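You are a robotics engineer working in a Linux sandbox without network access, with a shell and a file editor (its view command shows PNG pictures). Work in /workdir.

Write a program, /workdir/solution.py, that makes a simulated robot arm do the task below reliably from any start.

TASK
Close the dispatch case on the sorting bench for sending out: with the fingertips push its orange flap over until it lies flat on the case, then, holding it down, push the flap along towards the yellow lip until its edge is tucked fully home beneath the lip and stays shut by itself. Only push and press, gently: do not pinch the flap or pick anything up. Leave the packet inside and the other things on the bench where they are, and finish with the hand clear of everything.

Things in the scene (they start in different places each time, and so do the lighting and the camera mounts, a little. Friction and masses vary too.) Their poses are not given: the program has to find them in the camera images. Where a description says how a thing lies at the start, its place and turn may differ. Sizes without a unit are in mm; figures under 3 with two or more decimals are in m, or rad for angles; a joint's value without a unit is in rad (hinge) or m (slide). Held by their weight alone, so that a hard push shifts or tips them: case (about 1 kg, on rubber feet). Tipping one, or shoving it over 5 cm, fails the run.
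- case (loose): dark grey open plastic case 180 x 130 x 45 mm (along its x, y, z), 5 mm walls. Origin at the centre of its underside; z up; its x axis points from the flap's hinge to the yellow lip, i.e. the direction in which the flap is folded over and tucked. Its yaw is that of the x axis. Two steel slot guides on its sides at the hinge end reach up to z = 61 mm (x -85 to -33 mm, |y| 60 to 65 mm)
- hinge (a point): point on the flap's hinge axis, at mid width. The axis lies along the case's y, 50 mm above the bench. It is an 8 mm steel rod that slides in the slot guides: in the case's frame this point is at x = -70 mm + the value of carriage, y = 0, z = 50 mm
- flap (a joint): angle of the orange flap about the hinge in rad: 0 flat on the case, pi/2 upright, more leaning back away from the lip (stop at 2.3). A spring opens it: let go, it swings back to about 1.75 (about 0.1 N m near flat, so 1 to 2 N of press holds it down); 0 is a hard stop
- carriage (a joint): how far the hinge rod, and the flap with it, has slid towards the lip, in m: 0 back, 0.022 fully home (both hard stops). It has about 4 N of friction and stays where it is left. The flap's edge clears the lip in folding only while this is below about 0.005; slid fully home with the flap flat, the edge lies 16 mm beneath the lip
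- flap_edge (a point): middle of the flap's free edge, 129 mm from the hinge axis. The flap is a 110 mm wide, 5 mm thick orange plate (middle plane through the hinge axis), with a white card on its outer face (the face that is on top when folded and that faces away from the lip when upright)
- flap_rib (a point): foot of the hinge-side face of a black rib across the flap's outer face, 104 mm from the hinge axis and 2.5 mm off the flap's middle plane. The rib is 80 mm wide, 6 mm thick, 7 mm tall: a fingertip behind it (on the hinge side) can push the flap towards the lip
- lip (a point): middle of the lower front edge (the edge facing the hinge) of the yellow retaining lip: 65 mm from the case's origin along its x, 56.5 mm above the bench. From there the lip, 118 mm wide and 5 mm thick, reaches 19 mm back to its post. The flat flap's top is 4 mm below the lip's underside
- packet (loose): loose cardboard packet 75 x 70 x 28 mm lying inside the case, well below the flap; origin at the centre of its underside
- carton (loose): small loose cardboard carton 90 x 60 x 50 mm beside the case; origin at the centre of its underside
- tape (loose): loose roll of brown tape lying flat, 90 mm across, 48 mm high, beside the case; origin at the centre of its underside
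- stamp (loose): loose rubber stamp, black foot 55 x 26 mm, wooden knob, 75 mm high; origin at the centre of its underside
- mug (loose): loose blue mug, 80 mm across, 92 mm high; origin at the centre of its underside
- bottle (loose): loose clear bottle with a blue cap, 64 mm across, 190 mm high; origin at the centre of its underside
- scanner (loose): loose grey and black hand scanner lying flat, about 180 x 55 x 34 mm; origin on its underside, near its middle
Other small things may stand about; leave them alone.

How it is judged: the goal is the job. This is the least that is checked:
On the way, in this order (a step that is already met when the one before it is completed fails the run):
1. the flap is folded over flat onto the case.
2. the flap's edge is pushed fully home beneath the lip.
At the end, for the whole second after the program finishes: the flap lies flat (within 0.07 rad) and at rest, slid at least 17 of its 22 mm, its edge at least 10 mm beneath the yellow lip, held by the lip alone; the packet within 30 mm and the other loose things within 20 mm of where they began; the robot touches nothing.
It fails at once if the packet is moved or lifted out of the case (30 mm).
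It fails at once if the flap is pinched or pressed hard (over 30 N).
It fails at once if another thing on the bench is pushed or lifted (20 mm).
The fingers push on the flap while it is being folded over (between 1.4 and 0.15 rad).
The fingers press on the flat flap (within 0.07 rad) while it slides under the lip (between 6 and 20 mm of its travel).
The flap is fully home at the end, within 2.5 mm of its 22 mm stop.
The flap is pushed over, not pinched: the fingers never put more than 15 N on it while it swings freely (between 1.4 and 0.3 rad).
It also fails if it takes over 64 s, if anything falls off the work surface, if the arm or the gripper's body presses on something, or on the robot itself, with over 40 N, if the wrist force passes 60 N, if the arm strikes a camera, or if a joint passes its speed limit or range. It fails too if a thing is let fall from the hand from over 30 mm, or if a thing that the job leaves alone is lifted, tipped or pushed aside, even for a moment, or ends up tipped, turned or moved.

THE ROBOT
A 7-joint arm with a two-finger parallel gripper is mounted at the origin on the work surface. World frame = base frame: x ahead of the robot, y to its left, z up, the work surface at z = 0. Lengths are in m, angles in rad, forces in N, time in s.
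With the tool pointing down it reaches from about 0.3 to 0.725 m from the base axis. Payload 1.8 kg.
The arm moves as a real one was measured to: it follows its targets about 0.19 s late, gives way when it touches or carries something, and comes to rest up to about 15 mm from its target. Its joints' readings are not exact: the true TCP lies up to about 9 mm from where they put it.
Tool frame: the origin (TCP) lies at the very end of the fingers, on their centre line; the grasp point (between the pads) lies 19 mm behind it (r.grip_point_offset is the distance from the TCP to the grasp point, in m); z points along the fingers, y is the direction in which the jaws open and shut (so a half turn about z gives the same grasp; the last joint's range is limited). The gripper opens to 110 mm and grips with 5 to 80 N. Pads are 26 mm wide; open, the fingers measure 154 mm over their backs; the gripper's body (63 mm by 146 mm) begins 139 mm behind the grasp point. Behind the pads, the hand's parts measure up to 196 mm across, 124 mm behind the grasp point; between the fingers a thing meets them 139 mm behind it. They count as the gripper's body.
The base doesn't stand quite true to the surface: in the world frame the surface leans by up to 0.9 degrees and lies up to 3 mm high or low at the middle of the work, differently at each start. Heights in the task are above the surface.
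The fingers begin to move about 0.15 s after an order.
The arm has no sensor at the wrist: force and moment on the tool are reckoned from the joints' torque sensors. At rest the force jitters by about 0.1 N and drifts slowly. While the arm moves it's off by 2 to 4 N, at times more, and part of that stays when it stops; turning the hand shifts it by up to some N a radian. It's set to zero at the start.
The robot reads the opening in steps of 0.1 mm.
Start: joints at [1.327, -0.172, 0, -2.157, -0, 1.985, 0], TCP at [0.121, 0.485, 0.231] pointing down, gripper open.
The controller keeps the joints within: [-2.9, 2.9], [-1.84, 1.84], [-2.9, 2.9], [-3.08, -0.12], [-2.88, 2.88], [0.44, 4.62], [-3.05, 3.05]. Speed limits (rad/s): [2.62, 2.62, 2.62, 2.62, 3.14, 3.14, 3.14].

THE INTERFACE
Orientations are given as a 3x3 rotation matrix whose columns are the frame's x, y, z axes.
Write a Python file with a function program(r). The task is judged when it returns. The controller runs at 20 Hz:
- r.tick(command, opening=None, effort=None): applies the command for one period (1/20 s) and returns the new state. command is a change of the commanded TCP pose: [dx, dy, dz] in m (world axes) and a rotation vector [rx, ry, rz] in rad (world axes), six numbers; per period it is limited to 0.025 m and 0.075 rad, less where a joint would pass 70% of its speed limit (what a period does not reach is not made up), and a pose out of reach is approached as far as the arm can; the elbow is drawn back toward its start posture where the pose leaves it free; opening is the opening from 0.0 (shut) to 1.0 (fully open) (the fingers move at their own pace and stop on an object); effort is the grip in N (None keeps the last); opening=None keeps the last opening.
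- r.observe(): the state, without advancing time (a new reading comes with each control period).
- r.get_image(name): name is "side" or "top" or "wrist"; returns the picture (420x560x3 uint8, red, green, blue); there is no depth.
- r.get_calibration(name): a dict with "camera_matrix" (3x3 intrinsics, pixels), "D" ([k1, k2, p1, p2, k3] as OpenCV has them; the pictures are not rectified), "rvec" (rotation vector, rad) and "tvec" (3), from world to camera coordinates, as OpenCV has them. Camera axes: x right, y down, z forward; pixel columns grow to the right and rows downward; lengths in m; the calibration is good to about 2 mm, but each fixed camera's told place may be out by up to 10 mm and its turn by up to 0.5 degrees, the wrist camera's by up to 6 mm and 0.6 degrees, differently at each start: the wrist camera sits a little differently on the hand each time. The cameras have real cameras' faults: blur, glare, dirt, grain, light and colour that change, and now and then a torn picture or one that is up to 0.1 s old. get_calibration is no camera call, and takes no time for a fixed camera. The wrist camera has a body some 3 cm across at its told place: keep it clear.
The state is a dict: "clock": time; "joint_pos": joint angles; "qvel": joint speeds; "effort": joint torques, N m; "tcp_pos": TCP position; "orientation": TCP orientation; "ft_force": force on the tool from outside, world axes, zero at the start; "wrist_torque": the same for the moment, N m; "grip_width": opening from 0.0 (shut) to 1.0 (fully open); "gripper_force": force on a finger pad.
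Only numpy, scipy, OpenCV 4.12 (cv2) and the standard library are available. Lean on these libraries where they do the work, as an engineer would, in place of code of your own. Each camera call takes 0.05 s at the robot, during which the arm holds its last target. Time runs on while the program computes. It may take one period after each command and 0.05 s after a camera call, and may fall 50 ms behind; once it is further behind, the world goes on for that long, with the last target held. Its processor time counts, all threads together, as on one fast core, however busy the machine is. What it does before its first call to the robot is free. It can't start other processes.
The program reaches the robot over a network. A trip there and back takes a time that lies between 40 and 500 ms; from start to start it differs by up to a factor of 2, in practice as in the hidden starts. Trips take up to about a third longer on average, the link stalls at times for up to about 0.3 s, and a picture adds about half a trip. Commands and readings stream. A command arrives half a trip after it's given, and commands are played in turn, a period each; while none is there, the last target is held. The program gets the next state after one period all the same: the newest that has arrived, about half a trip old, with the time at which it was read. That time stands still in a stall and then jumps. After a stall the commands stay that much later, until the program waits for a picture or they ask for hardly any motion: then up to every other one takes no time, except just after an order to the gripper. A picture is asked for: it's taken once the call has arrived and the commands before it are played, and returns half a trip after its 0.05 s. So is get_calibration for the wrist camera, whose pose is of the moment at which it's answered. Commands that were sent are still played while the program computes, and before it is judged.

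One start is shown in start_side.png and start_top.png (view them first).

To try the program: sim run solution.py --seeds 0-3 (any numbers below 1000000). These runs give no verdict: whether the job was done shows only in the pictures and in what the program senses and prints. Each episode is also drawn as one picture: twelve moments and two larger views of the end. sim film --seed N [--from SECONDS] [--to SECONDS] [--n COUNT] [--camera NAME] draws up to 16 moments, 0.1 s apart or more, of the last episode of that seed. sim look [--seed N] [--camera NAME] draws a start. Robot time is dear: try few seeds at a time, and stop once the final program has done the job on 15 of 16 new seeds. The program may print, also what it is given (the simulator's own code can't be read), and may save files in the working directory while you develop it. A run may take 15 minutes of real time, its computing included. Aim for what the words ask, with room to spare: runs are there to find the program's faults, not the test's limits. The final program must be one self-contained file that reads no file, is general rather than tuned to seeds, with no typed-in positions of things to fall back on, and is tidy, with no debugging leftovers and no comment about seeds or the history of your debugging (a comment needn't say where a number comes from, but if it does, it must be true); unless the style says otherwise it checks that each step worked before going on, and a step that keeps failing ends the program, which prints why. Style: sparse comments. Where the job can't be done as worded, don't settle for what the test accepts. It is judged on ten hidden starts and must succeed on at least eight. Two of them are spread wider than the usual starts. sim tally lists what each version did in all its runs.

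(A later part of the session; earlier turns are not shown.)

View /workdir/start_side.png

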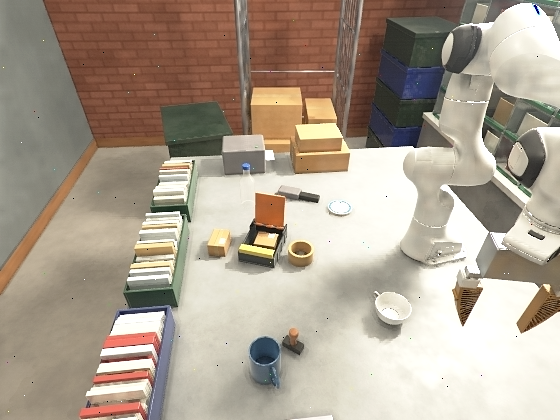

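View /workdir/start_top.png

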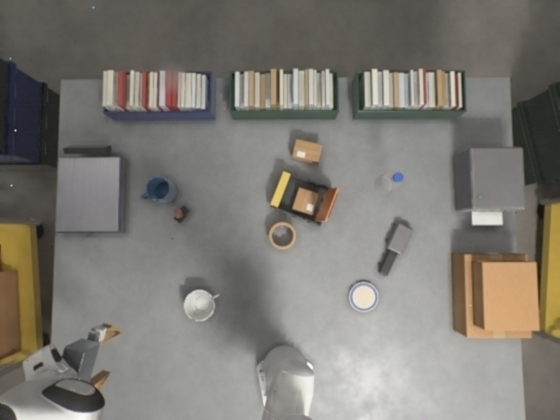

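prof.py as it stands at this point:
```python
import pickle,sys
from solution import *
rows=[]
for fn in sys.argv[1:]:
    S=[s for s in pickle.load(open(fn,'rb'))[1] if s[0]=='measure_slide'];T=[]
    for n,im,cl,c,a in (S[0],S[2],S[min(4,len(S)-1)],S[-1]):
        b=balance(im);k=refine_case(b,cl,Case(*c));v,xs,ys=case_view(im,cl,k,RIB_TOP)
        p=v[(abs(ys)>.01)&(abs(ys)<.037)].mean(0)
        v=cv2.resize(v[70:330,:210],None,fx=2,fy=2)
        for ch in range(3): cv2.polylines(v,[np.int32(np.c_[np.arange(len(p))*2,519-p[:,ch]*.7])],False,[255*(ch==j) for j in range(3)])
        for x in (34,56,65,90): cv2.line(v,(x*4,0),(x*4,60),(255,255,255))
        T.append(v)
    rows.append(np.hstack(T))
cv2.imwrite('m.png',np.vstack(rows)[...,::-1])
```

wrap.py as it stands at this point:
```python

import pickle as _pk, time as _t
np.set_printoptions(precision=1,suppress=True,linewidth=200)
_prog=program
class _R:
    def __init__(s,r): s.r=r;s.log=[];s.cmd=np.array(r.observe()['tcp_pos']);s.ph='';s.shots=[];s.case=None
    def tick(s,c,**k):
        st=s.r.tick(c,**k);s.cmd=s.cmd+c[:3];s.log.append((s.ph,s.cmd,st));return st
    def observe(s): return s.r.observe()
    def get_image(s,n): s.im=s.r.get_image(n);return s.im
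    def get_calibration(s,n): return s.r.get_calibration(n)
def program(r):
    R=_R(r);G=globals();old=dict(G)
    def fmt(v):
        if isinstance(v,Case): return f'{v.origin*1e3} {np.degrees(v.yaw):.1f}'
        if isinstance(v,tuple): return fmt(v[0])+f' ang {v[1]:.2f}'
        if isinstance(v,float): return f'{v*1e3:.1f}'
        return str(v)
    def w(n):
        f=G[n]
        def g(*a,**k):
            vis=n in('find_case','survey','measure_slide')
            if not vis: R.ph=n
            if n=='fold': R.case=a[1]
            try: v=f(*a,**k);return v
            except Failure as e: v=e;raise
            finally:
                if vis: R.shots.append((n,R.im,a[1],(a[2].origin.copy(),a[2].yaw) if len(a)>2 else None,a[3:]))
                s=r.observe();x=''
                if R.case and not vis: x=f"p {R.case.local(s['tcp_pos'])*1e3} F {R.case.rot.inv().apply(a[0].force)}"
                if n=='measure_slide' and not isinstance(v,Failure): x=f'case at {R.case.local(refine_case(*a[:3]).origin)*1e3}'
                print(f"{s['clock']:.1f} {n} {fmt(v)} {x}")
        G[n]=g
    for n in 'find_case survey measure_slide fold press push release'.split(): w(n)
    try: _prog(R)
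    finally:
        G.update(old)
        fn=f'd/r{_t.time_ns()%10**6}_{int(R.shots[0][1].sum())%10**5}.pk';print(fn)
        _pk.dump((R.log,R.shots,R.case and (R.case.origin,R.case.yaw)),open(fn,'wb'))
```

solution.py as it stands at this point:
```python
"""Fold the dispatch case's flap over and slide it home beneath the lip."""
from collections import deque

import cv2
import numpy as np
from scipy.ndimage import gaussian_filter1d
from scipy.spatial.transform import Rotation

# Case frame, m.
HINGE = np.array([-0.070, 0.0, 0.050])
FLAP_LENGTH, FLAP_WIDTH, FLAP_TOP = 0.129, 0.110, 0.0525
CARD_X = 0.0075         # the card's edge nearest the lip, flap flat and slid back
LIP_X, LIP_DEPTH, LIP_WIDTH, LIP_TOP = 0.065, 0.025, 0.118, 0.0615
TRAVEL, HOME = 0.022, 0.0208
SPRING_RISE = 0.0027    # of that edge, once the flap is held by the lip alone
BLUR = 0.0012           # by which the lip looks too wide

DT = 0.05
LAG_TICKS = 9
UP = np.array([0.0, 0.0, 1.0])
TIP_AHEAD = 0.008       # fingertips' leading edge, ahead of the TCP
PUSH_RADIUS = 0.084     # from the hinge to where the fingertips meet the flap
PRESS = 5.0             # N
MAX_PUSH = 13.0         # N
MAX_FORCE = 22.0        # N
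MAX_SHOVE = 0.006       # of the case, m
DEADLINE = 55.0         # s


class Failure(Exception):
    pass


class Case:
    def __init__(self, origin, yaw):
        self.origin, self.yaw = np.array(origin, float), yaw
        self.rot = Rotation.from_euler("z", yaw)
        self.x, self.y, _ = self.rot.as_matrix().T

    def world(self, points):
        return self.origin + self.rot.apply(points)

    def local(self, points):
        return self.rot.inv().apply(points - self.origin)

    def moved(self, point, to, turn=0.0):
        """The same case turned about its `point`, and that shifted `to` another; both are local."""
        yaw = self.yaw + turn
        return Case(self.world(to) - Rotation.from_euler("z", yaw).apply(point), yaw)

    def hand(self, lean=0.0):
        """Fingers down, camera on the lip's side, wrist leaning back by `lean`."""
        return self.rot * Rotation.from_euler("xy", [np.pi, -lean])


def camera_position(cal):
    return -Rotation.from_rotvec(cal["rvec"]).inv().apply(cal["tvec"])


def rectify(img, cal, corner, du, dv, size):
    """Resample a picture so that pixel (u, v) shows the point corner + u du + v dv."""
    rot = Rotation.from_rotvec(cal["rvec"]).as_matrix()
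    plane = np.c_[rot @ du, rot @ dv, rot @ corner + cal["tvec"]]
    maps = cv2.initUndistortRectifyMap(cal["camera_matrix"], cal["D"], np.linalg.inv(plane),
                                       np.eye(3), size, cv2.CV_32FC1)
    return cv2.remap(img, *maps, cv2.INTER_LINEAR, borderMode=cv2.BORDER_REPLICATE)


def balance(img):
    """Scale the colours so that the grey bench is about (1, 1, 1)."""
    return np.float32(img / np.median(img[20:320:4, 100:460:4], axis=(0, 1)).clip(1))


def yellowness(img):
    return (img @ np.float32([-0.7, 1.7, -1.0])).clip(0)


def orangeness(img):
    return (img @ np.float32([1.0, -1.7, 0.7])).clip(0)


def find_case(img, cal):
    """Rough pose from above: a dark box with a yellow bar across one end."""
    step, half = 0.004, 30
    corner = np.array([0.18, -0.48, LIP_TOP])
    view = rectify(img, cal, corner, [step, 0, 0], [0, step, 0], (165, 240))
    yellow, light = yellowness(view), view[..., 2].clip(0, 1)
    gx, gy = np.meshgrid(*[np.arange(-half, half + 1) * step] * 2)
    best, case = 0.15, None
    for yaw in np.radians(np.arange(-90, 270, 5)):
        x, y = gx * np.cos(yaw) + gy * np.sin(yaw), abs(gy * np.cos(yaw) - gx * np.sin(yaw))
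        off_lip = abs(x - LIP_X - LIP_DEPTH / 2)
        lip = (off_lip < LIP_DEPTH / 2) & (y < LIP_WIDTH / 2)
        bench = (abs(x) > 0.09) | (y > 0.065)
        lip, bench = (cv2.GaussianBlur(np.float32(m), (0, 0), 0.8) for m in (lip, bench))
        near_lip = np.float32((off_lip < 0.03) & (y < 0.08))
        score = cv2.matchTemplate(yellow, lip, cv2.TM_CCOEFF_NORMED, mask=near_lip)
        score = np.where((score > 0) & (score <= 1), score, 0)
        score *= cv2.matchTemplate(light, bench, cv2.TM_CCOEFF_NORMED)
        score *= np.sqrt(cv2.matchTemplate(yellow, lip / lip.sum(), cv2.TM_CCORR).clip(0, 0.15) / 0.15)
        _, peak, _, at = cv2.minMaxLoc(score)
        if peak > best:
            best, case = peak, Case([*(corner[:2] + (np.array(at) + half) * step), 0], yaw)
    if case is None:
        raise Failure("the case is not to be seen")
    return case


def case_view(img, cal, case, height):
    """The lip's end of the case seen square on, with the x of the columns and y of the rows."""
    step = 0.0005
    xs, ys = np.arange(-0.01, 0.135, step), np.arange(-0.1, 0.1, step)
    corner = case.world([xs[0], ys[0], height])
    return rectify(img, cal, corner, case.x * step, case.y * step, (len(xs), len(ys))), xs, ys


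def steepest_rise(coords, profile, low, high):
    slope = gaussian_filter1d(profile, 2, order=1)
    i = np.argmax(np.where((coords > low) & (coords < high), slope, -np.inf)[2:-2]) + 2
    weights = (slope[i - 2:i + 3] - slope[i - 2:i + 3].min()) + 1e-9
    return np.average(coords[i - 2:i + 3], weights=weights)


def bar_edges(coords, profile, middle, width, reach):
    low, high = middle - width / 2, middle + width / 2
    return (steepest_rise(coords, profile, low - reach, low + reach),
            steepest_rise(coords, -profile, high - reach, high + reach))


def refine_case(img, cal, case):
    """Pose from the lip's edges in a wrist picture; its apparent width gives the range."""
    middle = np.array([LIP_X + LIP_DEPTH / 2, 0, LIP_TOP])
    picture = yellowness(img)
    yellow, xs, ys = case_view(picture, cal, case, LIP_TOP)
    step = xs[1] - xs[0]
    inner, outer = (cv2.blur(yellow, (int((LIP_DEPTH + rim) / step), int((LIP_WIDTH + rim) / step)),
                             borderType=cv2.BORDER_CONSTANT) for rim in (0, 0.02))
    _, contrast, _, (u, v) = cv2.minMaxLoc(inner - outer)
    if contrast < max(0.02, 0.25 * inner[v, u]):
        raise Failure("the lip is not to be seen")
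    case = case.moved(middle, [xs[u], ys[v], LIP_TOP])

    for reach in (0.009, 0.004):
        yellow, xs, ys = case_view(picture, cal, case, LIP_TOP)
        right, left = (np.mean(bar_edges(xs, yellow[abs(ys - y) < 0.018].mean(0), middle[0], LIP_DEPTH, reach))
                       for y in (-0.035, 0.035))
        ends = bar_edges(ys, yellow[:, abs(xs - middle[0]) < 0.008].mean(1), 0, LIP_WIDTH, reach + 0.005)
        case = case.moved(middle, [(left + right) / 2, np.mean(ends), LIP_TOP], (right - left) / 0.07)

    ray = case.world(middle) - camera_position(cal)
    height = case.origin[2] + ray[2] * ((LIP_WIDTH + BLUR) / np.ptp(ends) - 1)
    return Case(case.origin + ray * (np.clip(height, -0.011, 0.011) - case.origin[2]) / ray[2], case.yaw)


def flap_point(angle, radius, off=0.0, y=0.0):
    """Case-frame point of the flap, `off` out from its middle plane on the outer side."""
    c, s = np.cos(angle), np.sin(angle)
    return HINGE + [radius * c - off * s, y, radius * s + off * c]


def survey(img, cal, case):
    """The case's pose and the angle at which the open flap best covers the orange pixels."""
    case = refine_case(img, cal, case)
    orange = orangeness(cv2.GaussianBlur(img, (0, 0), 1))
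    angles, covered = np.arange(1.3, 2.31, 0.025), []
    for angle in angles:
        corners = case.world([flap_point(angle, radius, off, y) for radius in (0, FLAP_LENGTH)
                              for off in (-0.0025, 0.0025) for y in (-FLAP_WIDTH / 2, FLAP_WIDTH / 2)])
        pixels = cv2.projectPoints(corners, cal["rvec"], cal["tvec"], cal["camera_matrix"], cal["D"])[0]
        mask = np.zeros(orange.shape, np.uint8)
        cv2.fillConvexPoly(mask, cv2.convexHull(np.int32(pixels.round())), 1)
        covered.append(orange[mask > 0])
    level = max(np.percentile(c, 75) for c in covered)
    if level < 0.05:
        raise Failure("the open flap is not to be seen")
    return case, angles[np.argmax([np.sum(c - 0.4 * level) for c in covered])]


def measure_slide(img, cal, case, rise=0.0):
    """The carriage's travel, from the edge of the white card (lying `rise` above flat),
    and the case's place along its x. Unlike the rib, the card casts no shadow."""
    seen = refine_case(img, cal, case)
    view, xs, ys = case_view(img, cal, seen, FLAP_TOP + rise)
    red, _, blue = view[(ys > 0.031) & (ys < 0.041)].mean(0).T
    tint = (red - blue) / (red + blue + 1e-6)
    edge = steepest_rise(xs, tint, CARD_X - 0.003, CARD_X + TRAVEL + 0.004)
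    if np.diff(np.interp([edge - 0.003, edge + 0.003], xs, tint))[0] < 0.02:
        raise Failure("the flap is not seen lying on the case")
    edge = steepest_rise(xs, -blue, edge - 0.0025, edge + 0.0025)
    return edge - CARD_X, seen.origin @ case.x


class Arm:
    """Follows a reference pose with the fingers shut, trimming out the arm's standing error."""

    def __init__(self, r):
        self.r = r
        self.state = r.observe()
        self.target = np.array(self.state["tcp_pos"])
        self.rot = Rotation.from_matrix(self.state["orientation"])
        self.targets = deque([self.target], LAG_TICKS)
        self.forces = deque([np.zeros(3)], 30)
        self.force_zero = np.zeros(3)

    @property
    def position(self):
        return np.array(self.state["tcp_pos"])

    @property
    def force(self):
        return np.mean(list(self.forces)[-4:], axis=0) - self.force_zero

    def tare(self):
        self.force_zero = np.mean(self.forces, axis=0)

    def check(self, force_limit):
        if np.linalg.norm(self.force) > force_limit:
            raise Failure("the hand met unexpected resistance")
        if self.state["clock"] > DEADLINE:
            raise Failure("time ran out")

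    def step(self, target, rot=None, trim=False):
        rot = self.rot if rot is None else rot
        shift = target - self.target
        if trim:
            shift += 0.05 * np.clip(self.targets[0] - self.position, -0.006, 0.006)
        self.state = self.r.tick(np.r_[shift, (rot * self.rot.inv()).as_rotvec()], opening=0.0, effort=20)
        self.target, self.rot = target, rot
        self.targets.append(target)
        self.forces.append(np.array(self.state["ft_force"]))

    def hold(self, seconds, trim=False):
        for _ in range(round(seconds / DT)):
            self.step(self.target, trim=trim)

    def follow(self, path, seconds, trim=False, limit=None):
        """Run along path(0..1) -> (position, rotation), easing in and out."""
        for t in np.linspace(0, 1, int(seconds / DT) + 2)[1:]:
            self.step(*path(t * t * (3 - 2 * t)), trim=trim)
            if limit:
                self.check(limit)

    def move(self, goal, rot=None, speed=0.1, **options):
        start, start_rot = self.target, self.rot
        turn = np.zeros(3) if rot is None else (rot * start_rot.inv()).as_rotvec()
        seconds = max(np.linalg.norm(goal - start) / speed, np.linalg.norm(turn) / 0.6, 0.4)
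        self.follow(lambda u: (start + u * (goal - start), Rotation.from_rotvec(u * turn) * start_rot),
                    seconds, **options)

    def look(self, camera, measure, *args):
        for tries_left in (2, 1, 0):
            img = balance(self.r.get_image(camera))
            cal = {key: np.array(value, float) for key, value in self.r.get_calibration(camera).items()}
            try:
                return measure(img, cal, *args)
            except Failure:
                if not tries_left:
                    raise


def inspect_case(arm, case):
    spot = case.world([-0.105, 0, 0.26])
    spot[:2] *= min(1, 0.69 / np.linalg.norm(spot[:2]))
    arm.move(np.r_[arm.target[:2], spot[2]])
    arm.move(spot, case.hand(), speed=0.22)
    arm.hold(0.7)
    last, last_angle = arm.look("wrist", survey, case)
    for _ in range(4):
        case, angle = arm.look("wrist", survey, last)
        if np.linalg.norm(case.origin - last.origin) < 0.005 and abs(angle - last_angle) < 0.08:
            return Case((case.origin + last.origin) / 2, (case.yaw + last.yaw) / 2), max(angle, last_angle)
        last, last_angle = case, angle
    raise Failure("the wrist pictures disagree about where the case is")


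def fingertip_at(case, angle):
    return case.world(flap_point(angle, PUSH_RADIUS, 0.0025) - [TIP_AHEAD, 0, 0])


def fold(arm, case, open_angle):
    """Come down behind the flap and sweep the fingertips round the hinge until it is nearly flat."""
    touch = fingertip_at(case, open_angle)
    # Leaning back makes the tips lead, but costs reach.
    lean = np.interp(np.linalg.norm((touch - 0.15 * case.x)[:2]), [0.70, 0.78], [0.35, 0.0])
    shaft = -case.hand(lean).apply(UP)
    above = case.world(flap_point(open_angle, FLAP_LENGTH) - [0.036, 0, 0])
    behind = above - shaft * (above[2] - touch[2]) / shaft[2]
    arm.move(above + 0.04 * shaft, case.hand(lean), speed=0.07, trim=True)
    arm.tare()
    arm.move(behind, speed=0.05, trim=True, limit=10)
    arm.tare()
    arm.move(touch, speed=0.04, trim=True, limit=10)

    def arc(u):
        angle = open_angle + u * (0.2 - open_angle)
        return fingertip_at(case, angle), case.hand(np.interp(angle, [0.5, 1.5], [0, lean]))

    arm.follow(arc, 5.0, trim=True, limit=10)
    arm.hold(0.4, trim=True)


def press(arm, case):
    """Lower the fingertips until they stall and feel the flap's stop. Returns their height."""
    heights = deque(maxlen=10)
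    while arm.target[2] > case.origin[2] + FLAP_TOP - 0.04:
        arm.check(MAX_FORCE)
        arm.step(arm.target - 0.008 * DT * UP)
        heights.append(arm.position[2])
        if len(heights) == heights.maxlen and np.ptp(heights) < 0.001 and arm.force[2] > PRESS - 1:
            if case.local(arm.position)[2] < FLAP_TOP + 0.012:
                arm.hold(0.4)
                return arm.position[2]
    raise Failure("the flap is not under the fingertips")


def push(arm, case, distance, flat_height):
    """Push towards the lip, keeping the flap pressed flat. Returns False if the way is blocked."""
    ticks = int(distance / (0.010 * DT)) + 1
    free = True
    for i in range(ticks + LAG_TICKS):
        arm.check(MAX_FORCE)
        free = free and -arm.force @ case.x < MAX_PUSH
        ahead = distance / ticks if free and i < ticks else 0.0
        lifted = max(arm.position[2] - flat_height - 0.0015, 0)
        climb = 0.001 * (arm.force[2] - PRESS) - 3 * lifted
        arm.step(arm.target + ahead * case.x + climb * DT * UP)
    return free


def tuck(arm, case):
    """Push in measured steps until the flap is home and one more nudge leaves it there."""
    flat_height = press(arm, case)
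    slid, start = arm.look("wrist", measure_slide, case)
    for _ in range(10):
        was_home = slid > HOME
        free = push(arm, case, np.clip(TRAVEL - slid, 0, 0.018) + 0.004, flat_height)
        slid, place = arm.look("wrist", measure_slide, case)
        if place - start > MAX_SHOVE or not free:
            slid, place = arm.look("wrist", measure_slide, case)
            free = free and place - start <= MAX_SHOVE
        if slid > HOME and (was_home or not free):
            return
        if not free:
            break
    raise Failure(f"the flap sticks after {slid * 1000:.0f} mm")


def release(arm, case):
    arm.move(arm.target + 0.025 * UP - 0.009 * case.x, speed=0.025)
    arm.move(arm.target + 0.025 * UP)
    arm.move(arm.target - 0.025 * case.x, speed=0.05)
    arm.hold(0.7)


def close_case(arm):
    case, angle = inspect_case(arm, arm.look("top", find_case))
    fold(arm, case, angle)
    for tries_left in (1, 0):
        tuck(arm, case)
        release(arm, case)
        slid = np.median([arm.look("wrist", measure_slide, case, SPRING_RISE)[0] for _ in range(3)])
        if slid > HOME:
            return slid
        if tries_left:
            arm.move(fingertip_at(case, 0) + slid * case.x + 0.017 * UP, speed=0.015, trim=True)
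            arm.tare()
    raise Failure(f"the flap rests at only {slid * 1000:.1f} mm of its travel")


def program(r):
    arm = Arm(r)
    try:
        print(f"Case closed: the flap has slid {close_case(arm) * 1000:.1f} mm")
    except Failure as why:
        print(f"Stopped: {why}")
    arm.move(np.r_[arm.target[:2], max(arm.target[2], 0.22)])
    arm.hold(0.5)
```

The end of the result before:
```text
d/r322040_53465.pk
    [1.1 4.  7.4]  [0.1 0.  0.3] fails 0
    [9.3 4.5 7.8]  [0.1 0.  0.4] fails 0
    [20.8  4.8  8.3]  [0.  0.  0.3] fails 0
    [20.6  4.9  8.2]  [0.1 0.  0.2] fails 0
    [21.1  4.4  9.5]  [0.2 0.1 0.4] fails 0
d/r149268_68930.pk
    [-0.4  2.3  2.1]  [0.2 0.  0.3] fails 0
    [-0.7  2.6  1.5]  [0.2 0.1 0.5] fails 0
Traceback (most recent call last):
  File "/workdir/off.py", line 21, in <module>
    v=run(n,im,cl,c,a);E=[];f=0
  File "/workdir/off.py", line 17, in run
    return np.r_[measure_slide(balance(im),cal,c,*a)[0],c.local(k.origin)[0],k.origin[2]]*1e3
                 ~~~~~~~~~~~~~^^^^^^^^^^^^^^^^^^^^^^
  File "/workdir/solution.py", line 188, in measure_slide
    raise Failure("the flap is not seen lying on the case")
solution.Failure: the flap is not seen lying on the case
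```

```bash
cd /workdir; cat > prof.py <<'E'
import pickle,sys,glob,os
from solution import *
rows=[]
for fn in sorted(glob.glob('d/r*.pk'),key=os.path.getmtime)[-int(sys.argv[1]):]:
    S=[s for s in pickle.load(open(fn,'rb'))[1] if s[0]=='measure_slide'];T=[]
    P=[s for s in S if not s[4]]
    for n,im,cl,c,a in (S[0],P[-1],S[-1]):
        b=balance(im);k=refine_case(b,cl,Case(*c));v,xs,ys=case_view(im,cl,k,FLAP_TOP+(.0027 if a else 0))
        v=v[60:340,:215].copy()
        try:
            s=measure_slide(b,cl,Case(*c),*([SPRING_RISE] if a else []))[0];u=int((s+CARD_X-xs[0])*2000)
            cv2.line(v,(u,232),(u,260),(0,0,255));cv2.putText(v,f'{s*1e3:.1f}',(155,140),0,.6,(0,0,255),2)
        except Failure: pass
        T.append(v)
    rows.append(np.vstack(T))
cv2.imwrite('m.png',np.hstack(rows)[...,::-1])
E
python3 prof.py 8
```

View /workdir/m.png

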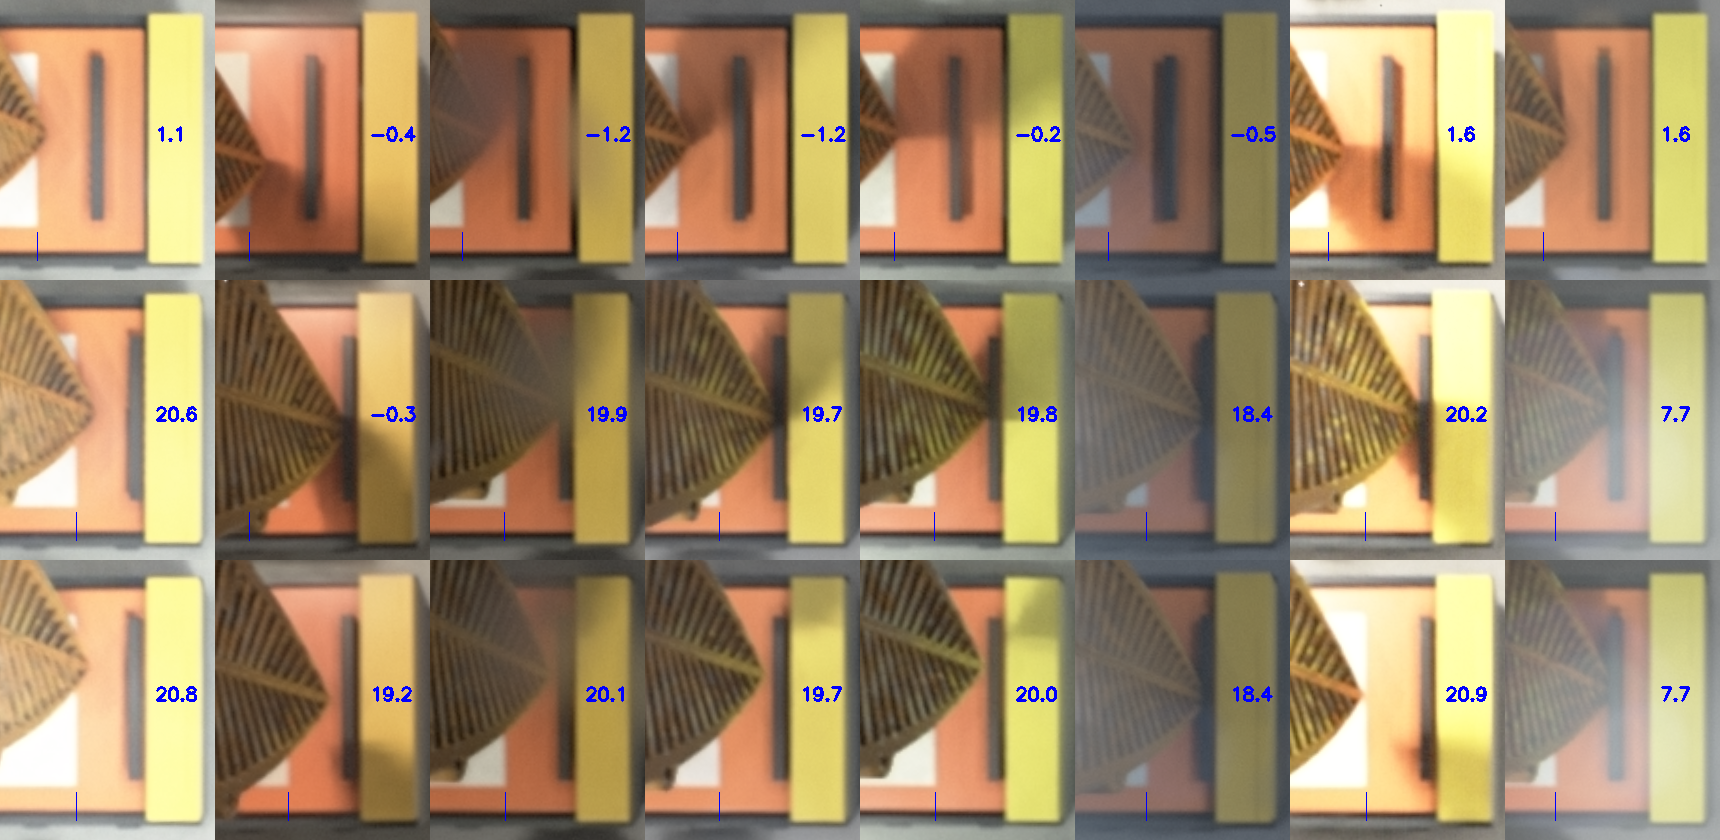

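```bash
cd /workdir; python3 - <<'E'
s=open('solution.py').read()
def rep(a,b):
    global s
    assert a in s,a
    s=s.replace(a,b)
def block(a,b,t):
    global s
    s=s[:s.index(a)]+t+s[s.index(b):]
rep('''    view, xs, ys = case_view(img, cal, seen, FLAP_TOP + rise)
''','''    view, xs, ys = case_view(img, cal, seen, LIP_TOP)
    lip = steepest_rise(xs, view[abs(ys) < 0.05, :, 1].mean(0), LIP_X - 0.003, LIP_X + 0.003)
    view, xs, ys = case_view(img, cal, seen, FLAP_TOP + rise)
''')
rep("return edge - CARD_X,","return (edge - CARD_X) - (lip - LIP_X),")
rep("CARD_X = 0.0075","CARD_X = 0.0062")
rep("(ys > 0.031)","(ys > 0.033)")
rep("TRAVEL, HOME = 0.022, 0.0208","TRAVEL, SURELY_HOME, NEARLY_HOME = 0.022, 0.0215, 0.020")
rep("PRESS = 5.0","PUSH_SIDE = -0.012      # off centre, so that the fingers leave the card's corner in view\nPRESS = 5.0")
rep("PUSH_RADIUS, 0.0025)","PUSH_RADIUS, 0.0025, PUSH_SIDE)")
rep("flap_point(open_angle, FLAP_LENGTH)","flap_point(open_angle, FLAP_LENGTH, y=PUSH_SIDE)")
rep("MAX_SHOVE = 0.006","MAX_SHOVE = 0.004")
block("def tuck","def release",'''def tuck(arm, case):
    """Push in measured steps until the flap will go no further."""
    flat_height = press(arm, case)
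    slid, start = arm.look("wrist", measure_slide, case)
    for _ in range(10):
        before, hand = slid, arm.position
        free = push(arm, case, np.clip(TRAVEL - slid, 0, 0.018) + 0.004, flat_height)
        reading, place = arm.look("wrist", measure_slide, case)
        slid = max(slid, reading)
        hand_stalled = (arm.position - hand) @ case.x < 0.0015
        home = slid - before < 0.0006 and slid > (NEARLY_HOME if hand_stalled else SURELY_HOME)
        if home or not free:
            return
        if place - start > MAX_SHOVE and arm.look("wrist", measure_slide, case)[1] - start > MAX_SHOVE:
            return
    raise Failure(f"the flap sticks after {slid * 1000:.0f} mm")


''')
rep("        if slid > HOME:","        if slid > NEARLY_HOME:")
open('solution.py','w').write(s)
E
python3 prof.py 8; python3 - <<'E'
import pickle,glob,os
from solution import *
for fn in sorted(glob.glob('d/r*.pk'),key=os.path.getmtime):
    o=[]
    for n,im,cl,c,a in pickle.load(open(fn,'rb'))[1]:
        if n=='measure_slide':
            try:o.append(round(float(measure_slide(balance(im),cl,Case(*c),*([SPRING_RISE] if a else []))[0])*1e3,1))
            except Failure:o.append('x')
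    print(o)
E
sed -i "s/return fmt(v\[0\])+f' ang {v\[1\]:.2f}'/return fmt(v[0])+(f' ang {v[1]:.2f}' if isinstance(v[0],Case) else '')/" wrap.py
```

```text
[2.5, 10.8, 22.8, 22.8, 23.2]
[1.1, 0.7, 9.8, 1.9, 1.8, 21.5, 21.6, 21.5]
[0.3, 0.2, 14.4, 21.7, 21.7, 22.0, 22.0, 22.0]
[0.4, 0.3, 10.4, 21.8, 21.9, 21.7, 21.7, 21.7]
[1.2, 15.2, 15.2, 15.3, 17.4, 22.1, 22.0, 22.2, 22.1, 22.2]
[1.0, 1.3, 8.9, 21.6, 21.4, 21.4]
[3.2, 5.6, 8.6, 22.8, 22.7, 23.0, 23.0, 23.0]
[2.7, 6.1, 9.3, 9.3, 9.6]
```

```bash
cd /workdir; cat solution.py wrap.py > dev.py; for s in 142 168; do sim run dev.py --seeds $s; done
cat dev.py - > inj.py <<'E'
_tuck=tuck;_n=[]
def tuck(arm,case):
    if _n: return _tuck(arm,case)
    _n.append(1);h=press(arm,case)
    while arm.look("wrist",measure_slide,case)[0]<.011: push(arm,case,.016 if case.local(arm.position)[0]<.022 else .007,h)
E
sim run inj.py --seeds 25; python3 prof.py 3
```

View /workdir/m.png

```text
seed 142: ran (39.09 s, 0.47 s of it while the program computed)
  peaks (forces smoothed over 0.04 s; joint_speed as a share of its limit): {'wrist_N': 10.57, 'joint_speed': 0.31}
  printed:
    0.7 find_case [ 528. -144.    0.] 115.0 
    6.5 survey [ 540.7 -158.4    0.5] 116.6 ang 1.72 
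    7.1 survey [ 539.  -159.4   -1.3] 116.4 ang 1.72 
    16.0 fold None p [10.1 -8.5 70.1] F [-1.1 -2.2  0.5]
    19.4 press 53.4 p [11.4 -9.  53.8] F [1.  1.5 6.2]
    20.1 measure_slide 1.0 case at [ 1.2 -2.8  0.9]
    22.8 push True p [ 14.3 -10.1  54. ] F [-4.6  1.7  5.9]
    23.5 measure_slide 1.7 case at [ 1.5 -2.9  0.8]
    26.2 push True p [ 35.1 -14.1  54.1] F [-4.2 -0.3  5.2]
    26.8 measure_slide 9.1 case at [ 2.1 -3.1  1.1]
    29.0 push True p [ 48.2 -14.3  54.3] F [-6.6 -0.9  4.1]
    29.6 measure_slide 21.6 case at [ 2.9 -3.6  1.4]
    30.5 push True p [ 48.5 -14.4  54.3] F [-7.9 -1.3  3.2]
    31.2 measure_slide 21.4 case at [ 3.2 -3.6  1.4]
    33.9 release None p [37.7 -9.8 94.5] F [ 2.8 -0.5  1.2]
    34.6 measure_slide 21.3 case at [ 2.4 -3.   1.8]
    35.2 measure_slide 21.3 case at [ 2.4 -3.   1.4]
    35.8 measure_slide 21.3 case at [ 2.5 -2.9  2. ]
    Case closed: the flap has slid 21.3 mm
    d/r711532_5429.pk
seed 142 drawn, picture: /workdir/pics/film_11_142.png
1 run
seed 168: ran (39.35 s, 0.45 s of it while the program computed)
  peaks (forces smoothed over 0.04 s; joint_speed as a share of its limit): {'wrist_N': 8.94, 'joint_speed': 0.31}
  printed:
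    0.8 find_case [ 552. -168.    0.] 110.0 
    6.7 survey [ 556.5 -171.8    2.8] 107.9 ang 1.80 
    7.3 survey [ 556.2 -170.8    3.5] 107.6 ang 1.80 
    16.2 fold None p [ 6.9 -8.6 72.9] F [-0.4 -0.4  1.1]
    19.8 press 56.0 p [ 9.3 -9.4 52.8] F [4.7 0.  6. ]
    20.6 measure_slide 2.4 case at [ 1.6 -1.2 -0.8]
    23.2 push True p [ 14.  -10.5  52.9] F [-3.6  0.8  5.5]
    23.9 measure_slide 4.6 case at [ 2.1 -1.5 -1. ]
    26.5 push True p [ 34.4 -14.4  53. ] F [-3.7 -0.8  4.8]
    27.2 measure_slide 12.0 case at [ 2.3 -1.5 -0.8]
    29.1 push True p [ 44.8 -14.5  53.1] F [-4.7  1.9  4.9]
    29.8 measure_slide 21.7 case at [ 2.4 -1.7 -1.1]
    30.7 push True p [ 45.1 -14.6  53.2] F [-4.9  2.3  5.1]
    31.4 measure_slide 21.8 case at [ 2.5 -1.7 -0.9]
    34.1 release None p [32.  -9.1 94.5] F [ 0.5 -0.3  0.8]
    34.8 measure_slide 22.2 case at [ 1.8 -1.7  0.4]
    35.4 measure_slide 22.3 case at [ 1.8 -1.6  0.3]
    36.1 measure_slide 22.3 case at [ 1.8 -1.6  0.4]
    Case closed: the flap has slid 22.3 mm
    d/r95815_24004.pk
seed 168 drawn, picture: /workdir/pics/film_12_168.png
1 run
seed 25: ran (57.44 s, 0.44 s of it while the program computed)
  peaks (forces smoothed over 0.04 s; joint_speed as a share of its limit): {'wrist_N': 8.39, 'joint_speed': 0.31}
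  printed:
    0.8 find_case [ 608. -212.    0.] 80.0 
    6.9 survey [ 616.9 -221.1    2.8] 82.6 ang 1.60 
    7.5 survey [ 617.1 -219.7    0.2] 82.2 ang 1.60 
    16.1 fold None p [ 6.6 -8.3 71.6] F [ 1.3 -0.8 -0.4]
    19.0 press 57.3 p [ 7.9 -8.7 55.8] F [0.6 0.5 5.5]
    19.7 measure_slide 0.3 case at [ 0.9 -3.1  0.7]
    21.8 push True p [ 12.3 -10.8  55.8] F [-4.3  1.4  5. ]
    22.5 measure_slide 1.0 case at [ 1.1 -3.3  0.8]
    24.6 push True p [ 26.5 -14.9  55.4] F [-4.6  0.3  4.6]
    25.3 measure_slide 0.9 case at [ 1.1 -3.6  0.7]
    26.5 push True p [ 31.7 -15.   55.3] F [-3.7  2.3  6. ]
    27.3 measure_slide 7.0 case at [ 1.4 -3.9  0.6]
    28.5 push True p [ 38.8 -15.   55.3] F [-3.9  3.1  6.3]
    29.2 measure_slide 14.1 case at [ 1.4 -3.9  0.7]
    32.0 release None p [ 14.3 -12.8  94.9] F [-0.6  2.1 -3.4]
    32.7 measure_slide 14.1 case at [ 1.2 -3.2  0.8]
    33.4 measure_slide 14.0 case at [ 1.2 -3.2  0.8]
    34.1 measure_slide 14.1 case at [ 1.2 -3.1  0.9]
    39.8 press 57.2 p [20.8 -8.8 55.7] F [-1.6  3.6  6.4]
    40.4 measure_slide 13.8 case at [ 1.2 -3.4  1.6]
    42.1 push True p [ 25.6 -10.9  55.7] F [-2.8  2.3  4.6]
    42.8 measure_slide 14.1 case at [ 1.4 -3.8  0.8]
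    44.5 push True p [ 35.9 -13.8  55.5] F [-3.3  2.6  5.8]
    45.2 measure_slide 14.2 case at [ 1.3 -4.1  0.4]
    46.8 push True p [ 45.5 -14.7  55.1] F [-3.6  2.6  6.2]
    47.6 measure_slide 21.3 case at [ 1.3 -4.1  0.9]
    48.5 push True p [ 46.5 -14.7  55.2] F [-5.5  1.5  4.3]
    49.2 measure_slide 21.3 case at [ 1.5 -4.2  0.7]
    52.0 release None p [ 26.7 -13.9  94.2] F [ 0.5  0.7 -1.4]
    52.7 measure_slide 21.4 case at [ 1.1 -3.6  0.8]
    53.4 measure_slide 21.4 case at [ 1.1 -3.7  0.8]
    54.2 measure_slide 21.4 case at [ 1.1 -3.8  0.7]
    Case closed: the flap has slid 21.4 mm
    d/r641345_68930.pk
seed 25 drawn, picture: /workdir/pics/film_13_25.png
1 run
```

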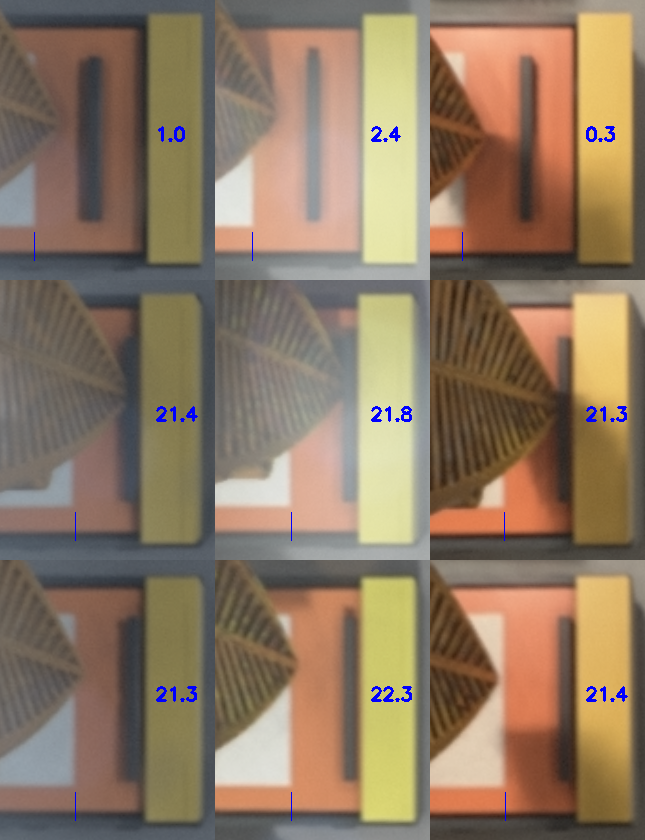

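```bash
cd /workdir; sed -i '/raise Failure(f"the flap sticks after/d' solution.py; cat solution.py; sim run solution.py --seeds 5000-5007
```

```text
"""Fold the dispatch case's flap over and slide it home beneath the lip."""
from collections import deque

import cv2
import numpy as np
from scipy.ndimage import gaussian_filter1d
from scipy.spatial.transform import Rotation

# Case frame, m.
HINGE = np.array([-0.070, 0.0, 0.050])
FLAP_LENGTH, FLAP_WIDTH, FLAP_TOP = 0.129, 0.110, 0.0525
CARD_X = 0.0062         # the card's edge nearest the lip, flap flat and slid back
LIP_X, LIP_DEPTH, LIP_WIDTH, LIP_TOP = 0.065, 0.025, 0.118, 0.0615
TRAVEL, SURELY_HOME, NEARLY_HOME = 0.022, 0.0215, 0.020
SPRING_RISE = 0.0027    # of that edge, once the flap is held by the lip alone
BLUR = 0.0012           # by which the lip looks too wide

DT = 0.05
LAG_TICKS = 9
UP = np.array([0.0, 0.0, 1.0])
TIP_AHEAD = 0.008       # fingertips' leading edge, ahead of the TCP
PUSH_RADIUS = 0.084     # from the hinge to where the fingertips meet the flap
PUSH_SIDE = -0.012      # off centre, so that the fingers leave the card's corner in view
PRESS = 5.0             # N
MAX_PUSH = 13.0         # N
MAX_FORCE = 22.0        # N
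MAX_SHOVE = 0.004       # of the case, m
DEADLINE = 55.0         # s


class Failure(Exception):
    pass


class Case:
    def __init__(self, origin, yaw):
        self.origin, self.yaw = np.array(origin, float), yaw
        self.rot = Rotation.from_euler("z", yaw)
        self.x, self.y, _ = self.rot.as_matrix().T

    def world(self, points):
        return self.origin + self.rot.apply(points)

    def local(self, points):
        return self.rot.inv().apply(points - self.origin)

    def moved(self, point, to, turn=0.0):
        """The same case turned about its `point`, and that shifted `to` another; both are local."""
        yaw = self.yaw + turn
        return Case(self.world(to) - Rotation.from_euler("z", yaw).apply(point), yaw)

    def hand(self, lean=0.0):
        """Fingers down, camera on the lip's side, wrist leaning back by `lean`."""
        return self.rot * Rotation.from_euler("xy", [np.pi, -lean])


def camera_position(cal):
    return -Rotation.from_rotvec(cal["rvec"]).inv().apply(cal["tvec"])


def rectify(img, cal, corner, du, dv, size):
    """Resample a picture so that pixel (u, v) shows the point corner + u du + v dv."""
    rot = Rotation.from_rotvec(cal["rvec"]).as_matrix()
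    plane = np.c_[rot @ du, rot @ dv, rot @ corner + cal["tvec"]]
    maps = cv2.initUndistortRectifyMap(cal["camera_matrix"], cal["D"], np.linalg.inv(plane),
                                       np.eye(3), size, cv2.CV_32FC1)
    return cv2.remap(img, *maps, cv2.INTER_LINEAR, borderMode=cv2.BORDER_REPLICATE)


def balance(img):
    """Scale the colours so that the grey bench is about (1, 1, 1)."""
    return np.float32(img / np.median(img[20:320:4, 100:460:4], axis=(0, 1)).clip(1))


def yellowness(img):
    return (img @ np.float32([-0.7, 1.7, -1.0])).clip(0)


def orangeness(img):
    return (img @ np.float32([1.0, -1.7, 0.7])).clip(0)


def find_case(img, cal):
    """Rough pose from above: a dark box with a yellow bar across one end."""
    step, half = 0.004, 30
    corner = np.array([0.18, -0.48, LIP_TOP])
    view = rectify(img, cal, corner, [step, 0, 0], [0, step, 0], (165, 240))
    yellow, light = yellowness(view), view[..., 2].clip(0, 1)
    gx, gy = np.meshgrid(*[np.arange(-half, half + 1) * step] * 2)
    best, case = 0.15, None
    for yaw in np.radians(np.arange(-90, 270, 5)):
        x, y = gx * np.cos(yaw) + gy * np.sin(yaw), abs(gy * np.cos(yaw) - gx * np.sin(yaw))
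        off_lip = abs(x - LIP_X - LIP_DEPTH / 2)
        lip = (off_lip < LIP_DEPTH / 2) & (y < LIP_WIDTH / 2)
        bench = (abs(x) > 0.09) | (y > 0.065)
        lip, bench = (cv2.GaussianBlur(np.float32(m), (0, 0), 0.8) for m in (lip, bench))
        near_lip = np.float32((off_lip < 0.03) & (y < 0.08))
        score = cv2.matchTemplate(yellow, lip, cv2.TM_CCOEFF_NORMED, mask=near_lip)
        score = np.where((score > 0) & (score <= 1), score, 0)
        score *= cv2.matchTemplate(light, bench, cv2.TM_CCOEFF_NORMED)
        score *= np.sqrt(cv2.matchTemplate(yellow, lip / lip.sum(), cv2.TM_CCORR).clip(0, 0.15) / 0.15)
        _, peak, _, at = cv2.minMaxLoc(score)
        if peak > best:
            best, case = peak, Case([*(corner[:2] + (np.array(at) + half) * step), 0], yaw)
    if case is None:
        raise Failure("the case is not to be seen")
    return case


def case_view(img, cal, case, height):
    """The lip's end of the case seen square on, with the x of the columns and y of the rows."""
    step = 0.0005
    xs, ys = np.arange(-0.01, 0.135, step), np.arange(-0.1, 0.1, step)
    corner = case.world([xs[0], ys[0], height])
    return rectify(img, cal, corner, case.x * step, case.y * step, (len(xs), len(ys))), xs, ys


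def steepest_rise(coords, profile, low, high):
    slope = gaussian_filter1d(profile, 2, order=1)
    i = np.argmax(np.where((coords > low) & (coords < high), slope, -np.inf)[2:-2]) + 2
    weights = (slope[i - 2:i + 3] - slope[i - 2:i + 3].min()) + 1e-9
    return np.average(coords[i - 2:i + 3], weights=weights)


def bar_edges(coords, profile, middle, width, reach):
    low, high = middle - width / 2, middle + width / 2
    return (steepest_rise(coords, profile, low - reach, low + reach),
            steepest_rise(coords, -profile, high - reach, high + reach))


def refine_case(img, cal, case):
    """Pose from the lip's edges in a wrist picture; its apparent width gives the range."""
    middle = np.array([LIP_X + LIP_DEPTH / 2, 0, LIP_TOP])
    picture = yellowness(img)
    yellow, xs, ys = case_view(picture, cal, case, LIP_TOP)
    step = xs[1] - xs[0]
    inner, outer = (cv2.blur(yellow, (int((LIP_DEPTH + rim) / step), int((LIP_WIDTH + rim) / step)),
                             borderType=cv2.BORDER_CONSTANT) for rim in (0, 0.02))
    _, contrast, _, (u, v) = cv2.minMaxLoc(inner - outer)
    if contrast < max(0.02, 0.25 * inner[v, u]):
        raise Failure("the lip is not to be seen")
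    case = case.moved(middle, [xs[u], ys[v], LIP_TOP])

    for reach in (0.009, 0.004):
        yellow, xs, ys = case_view(picture, cal, case, LIP_TOP)
        right, left = (np.mean(bar_edges(xs, yellow[abs(ys - y) < 0.018].mean(0), middle[0], LIP_DEPTH, reach))
                       for y in (-0.035, 0.035))
        ends = bar_edges(ys, yellow[:, abs(xs - middle[0]) < 0.008].mean(1), 0, LIP_WIDTH, reach + 0.005)
        case = case.moved(middle, [(left + right) / 2, np.mean(ends), LIP_TOP], (right - left) / 0.07)

    ray = case.world(middle) - camera_position(cal)
    height = case.origin[2] + ray[2] * ((LIP_WIDTH + BLUR) / np.ptp(ends) - 1)
    return Case(case.origin + ray * (np.clip(height, -0.011, 0.011) - case.origin[2]) / ray[2], case.yaw)


def flap_point(angle, radius, off=0.0, y=0.0):
    """Case-frame point of the flap, `off` out from its middle plane on the outer side."""
    c, s = np.cos(angle), np.sin(angle)
    return HINGE + [radius * c - off * s, y, radius * s + off * c]


def survey(img, cal, case):
    """The case's pose and the angle at which the open flap best covers the orange pixels."""
    case = refine_case(img, cal, case)
    orange = orangeness(cv2.GaussianBlur(img, (0, 0), 1))
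    angles, covered = np.arange(1.3, 2.31, 0.025), []
    for angle in angles:
        corners = case.world([flap_point(angle, radius, off, y) for radius in (0, FLAP_LENGTH)
                              for off in (-0.0025, 0.0025) for y in (-FLAP_WIDTH / 2, FLAP_WIDTH / 2)])
        pixels = cv2.projectPoints(corners, cal["rvec"], cal["tvec"], cal["camera_matrix"], cal["D"])[0]
        mask = np.zeros(orange.shape, np.uint8)
        cv2.fillConvexPoly(mask, cv2.convexHull(np.int32(pixels.round())), 1)
        covered.append(orange[mask > 0])
    level = max(np.percentile(c, 75) for c in covered)
    if level < 0.05:
        raise Failure("the open flap is not to be seen")
    return case, angles[np.argmax([np.sum(c - 0.4 * level) for c in covered])]


def measure_slide(img, cal, case, rise=0.0):
    """The carriage's travel, from the edge of the white card (lying `rise` above flat),
    and the case's place along its x. Unlike the rib, the card casts no shadow."""
    seen = refine_case(img, cal, case)
    view, xs, ys = case_view(img, cal, seen, LIP_TOP)
    lip = steepest_rise(xs, view[abs(ys) < 0.05, :, 1].mean(0), LIP_X - 0.003, LIP_X + 0.003)
    view, xs, ys = case_view(img, cal, seen, FLAP_TOP + rise)
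    red, _, blue = view[(ys > 0.033) & (ys < 0.041)].mean(0).T
    tint = (red - blue) / (red + blue + 1e-6)
    edge = steepest_rise(xs, tint, CARD_X - 0.003, CARD_X + TRAVEL + 0.004)
    if np.diff(np.interp([edge - 0.003, edge + 0.003], xs, tint))[0] < 0.02:
        raise Failure("the flap is not seen lying on the case")
    edge = steepest_rise(xs, -blue, edge - 0.0025, edge + 0.0025)
    return (edge - CARD_X) - (lip - LIP_X), seen.origin @ case.x


class Arm:
    """Follows a reference pose with the fingers shut, trimming out the arm's standing error."""

    def __init__(self, r):
        self.r = r
        self.state = r.observe()
        self.target = np.array(self.state["tcp_pos"])
        self.rot = Rotation.from_matrix(self.state["orientation"])
        self.targets = deque([self.target], LAG_TICKS)
        self.forces = deque([np.zeros(3)], 30)
        self.force_zero = np.zeros(3)

    @property
    def position(self):
        return np.array(self.state["tcp_pos"])

    @property
    def force(self):
        return np.mean(list(self.forces)[-4:], axis=0) - self.force_zero

    def tare(self):
        self.force_zero = np.mean(self.forces, axis=0)

    def check(self, force_limit):
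        if np.linalg.norm(self.force) > force_limit:
            raise Failure("the hand met unexpected resistance")
        if self.state["clock"] > DEADLINE:
            raise Failure("time ran out")

    def step(self, target, rot=None, trim=False):
        rot = self.rot if rot is None else rot
        shift = target - self.target
        if trim:
            shift += 0.05 * np.clip(self.targets[0] - self.position, -0.006, 0.006)
        self.state = self.r.tick(np.r_[shift, (rot * self.rot.inv()).as_rotvec()], opening=0.0, effort=20)
        self.target, self.rot = target, rot
        self.targets.append(target)
        self.forces.append(np.array(self.state["ft_force"]))

    def hold(self, seconds, trim=False):
        for _ in range(round(seconds / DT)):
            self.step(self.target, trim=trim)

    def follow(self, path, seconds, trim=False, limit=None):
        """Run along path(0..1) -> (position, rotation), easing in and out."""
        for t in np.linspace(0, 1, int(seconds / DT) + 2)[1:]:
            self.step(*path(t * t * (3 - 2 * t)), trim=trim)
            if limit:
                self.check(limit)

    def move(self, goal, rot=None, speed=0.1, **options):
        start, start_rot = self.target, self.rot
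        turn = np.zeros(3) if rot is None else (rot * start_rot.inv()).as_rotvec()
        seconds = max(np.linalg.norm(goal - start) / speed, np.linalg.norm(turn) / 0.6, 0.4)
        self.follow(lambda u: (start + u * (goal - start), Rotation.from_rotvec(u * turn) * start_rot),
                    seconds, **options)

    def look(self, camera, measure, *args):
        for tries_left in (2, 1, 0):
            img = balance(self.r.get_image(camera))
            cal = {key: np.array(value, float) for key, value in self.r.get_calibration(camera).items()}
            try:
                return measure(img, cal, *args)
            except Failure:
                if not tries_left:
                    raise


def inspect_case(arm, case):
    spot = case.world([-0.105, 0, 0.26])
    spot[:2] *= min(1, 0.69 / np.linalg.norm(spot[:2]))
    arm.move(np.r_[arm.target[:2], spot[2]])
    arm.move(spot, case.hand(), speed=0.22)
    arm.hold(0.7)
    last, last_angle = arm.look("wrist", survey, case)
    for _ in range(4):
        case, angle = arm.look("wrist", survey, last)
        if np.linalg.norm(case.origin - last.origin) < 0.005 and abs(angle - last_angle) < 0.08:
            return Case((case.origin + last.origin) / 2, (case.yaw + last.yaw) / 2), max(angle, last_angle)
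        last, last_angle = case, angle
    raise Failure("the wrist pictures disagree about where the case is")


def fingertip_at(case, angle):
    return case.world(flap_point(angle, PUSH_RADIUS, 0.0025, PUSH_SIDE) - [TIP_AHEAD, 0, 0])


def fold(arm, case, open_angle):
    """Come down behind the flap and sweep the fingertips round the hinge until it is nearly flat."""
    touch = fingertip_at(case, open_angle)
    # Leaning back makes the tips lead, but costs reach.
    lean = np.interp(np.linalg.norm((touch - 0.15 * case.x)[:2]), [0.70, 0.78], [0.35, 0.0])
    shaft = -case.hand(lean).apply(UP)
    above = case.world(flap_point(open_angle, FLAP_LENGTH, y=PUSH_SIDE) - [0.036, 0, 0])
    behind = above - shaft * (above[2] - touch[2]) / shaft[2]
    arm.move(above + 0.04 * shaft, case.hand(lean), speed=0.07, trim=True)
    arm.tare()
    arm.move(behind, speed=0.05, trim=True, limit=10)
    arm.tare()
    arm.move(touch, speed=0.04, trim=True, limit=10)

    def arc(u):
        angle = open_angle + u * (0.2 - open_angle)
        return fingertip_at(case, angle), case.hand(np.interp(angle, [0.5, 1.5], [0, lean]))

    arm.follow(arc, 5.0, trim=True, limit=10)
    arm.hold(0.4, trim=True)


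def press(arm, case):
    """Lower the fingertips until they stall and feel the flap's stop. Returns their height."""
    heights = deque(maxlen=10)
    while arm.target[2] > case.origin[2] + FLAP_TOP - 0.04:
        arm.check(MAX_FORCE)
        arm.step(arm.target - 0.008 * DT * UP)
        heights.append(arm.position[2])
        if len(heights) == heights.maxlen and np.ptp(heights) < 0.001 and arm.force[2] > PRESS - 1:
            if case.local(arm.position)[2] < FLAP_TOP + 0.012:
                arm.hold(0.4)
                return arm.position[2]
    raise Failure("the flap is not under the fingertips")


def push(arm, case, distance, flat_height):
    """Push towards the lip, keeping the flap pressed flat. Returns False if the way is blocked."""
    ticks = int(distance / (0.010 * DT)) + 1
    free = True
    for i in range(ticks + LAG_TICKS):
        arm.check(MAX_FORCE)
        free = free and -arm.force @ case.x < MAX_PUSH
        ahead = distance / ticks if free and i < ticks else 0.0
        lifted = max(arm.position[2] - flat_height - 0.0015, 0)
        climb = 0.001 * (arm.force[2] - PRESS) - 3 * lifted
        arm.step(arm.target + ahead * case.x + climb * DT * UP)
    return free


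def tuck(arm, case):
    """Push in measured steps until the flap will go no further."""
    flat_height = press(arm, case)
    slid, start = arm.look("wrist", measure_slide, case)
    for _ in range(10):
        before, hand = slid, arm.position
        free = push(arm, case, np.clip(TRAVEL - slid, 0, 0.018) + 0.004, flat_height)
        reading, place = arm.look("wrist", measure_slide, case)
        slid = max(slid, reading)
        hand_stalled = (arm.position - hand) @ case.x < 0.0015
        home = slid - before < 0.0006 and slid > (NEARLY_HOME if hand_stalled else SURELY_HOME)
        if home or not free:
            return
        if place - start > MAX_SHOVE and arm.look("wrist", measure_slide, case)[1] - start > MAX_SHOVE:
            return


def release(arm, case):
    arm.move(arm.target + 0.025 * UP - 0.009 * case.x, speed=0.025)
    arm.move(arm.target + 0.025 * UP)
    arm.move(arm.target - 0.025 * case.x, speed=0.05)
    arm.hold(0.7)


def close_case(arm):
    case, angle = inspect_case(arm, arm.look("top", find_case))
    fold(arm, case, angle)
    for tries_left in (1, 0):
        tuck(arm, case)
        release(arm, case)
        slid = np.median([arm.look("wrist", measure_slide, case, SPRING_RISE)[0] for _ in range(3)])
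        if slid > NEARLY_HOME:
            return slid
        if tries_left:
            arm.move(fingertip_at(case, 0) + slid * case.x + 0.017 * UP, speed=0.015, trim=True)
            arm.tare()
    raise Failure(f"the flap rests at only {slid * 1000:.1f} mm of its travel")


def program(r):
    arm = Arm(r)
    try:
        print(f"Case closed: the flap has slid {close_case(arm) * 1000:.1f} mm")
    except Failure as why:
        print(f"Stopped: {why}")
    arm.move(np.r_[arm.target[:2], max(arm.target[2], 0.22)])
    arm.hold(0.5)
seed 5000: ran (36.78 s, 0.42 s of it while the program computed)
  peaks (forces smoothed over 0.04 s; joint_speed as a share of its limit): {'wrist_N': 8.32, 'joint_speed': 0.21}
  printed:
    Case closed: the flap has slid 22.3 mm
seed 5001: ran (39.03 s, 0.42 s of it while the program computed)
  peaks (forces smoothed over 0.04 s; joint_speed as a share of its limit): {'wrist_N': 8.42, 'joint_speed': 0.26}
  printed:
    Case closed: the flap has slid 21.5 mm
seed 5002: ran (33.12 s, 0.42 s of it while the program computed)
  peaks (forces smoothed over 0.04 s; joint_speed as a share of its limit): {'wrist_N': 9.47, 'joint_speed': 0.22}
  printed:
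    Case closed: the flap has slid 21.3 mm
seed 5003: ran (35.12 s, 0.44 s of it while the program computed)
  peaks (forces smoothed over 0.04 s; joint_speed as a share of its limit): {'wrist_N': 7.63, 'joint_speed': 0.23}
  printed:
    Case closed: the flap has slid 21.6 mm
seed 5004: ran (38.93 s, 0.44 s of it while the program computed)
  peaks (forces smoothed over 0.04 s; joint_speed as a share of its limit): {'wrist_N': 8.91, 'joint_speed': 0.28}
  printed:
    Case closed: the flap has slid 22.6 mm
seed 5005: ran (36.88 s, 0.47 s of it while the program computed)
  peaks (forces smoothed over 0.04 s; joint_speed as a share of its limit): {'wrist_N': 10.49, 'joint_speed': 0.27}
  printed:
    Case closed: the flap has slid 21.2 mm
seed 5006: ran (39.1 s, 0.43 s of it while the program computed)
  peaks (forces smoothed over 0.04 s; joint_speed as a share of its limit): {'wrist_N': 8.28, 'joint_speed': 0.26}
  printed:
    Case closed: the flap has slid 22.2 mm
seed 5007: ran (11.92 s, 0.4 s of it while the program computed)
  peaks (forces smoothed over 0.04 s; joint_speed as a share of its limit): {'wrist_N': 12.54, 'joint_speed': 0.28}
  printed:
    Stopped: the hand met unexpected resistance
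seed 5000 drawn, picture: /workdir/pics/film_21_5000.png
seed 5001 drawn, picture: /workdir/pics/film_21_5001.png
seed 5002 drawn, picture: /workdir/pics/film_21_5002.png
seed 5003 drawn, picture: /workdir/pics/film_21_5003.png
seed 5004 drawn, picture: /workdir/pics/film_21_5004.png
seed 5005 drawn, picture: /workdir/pics/film_21_5005.png
seed 5006 drawn, picture: /workdir/pics/film_21_5006.png
seed 5007 drawn, picture: /workdir/pics/film_21_5007.png
8 run
```

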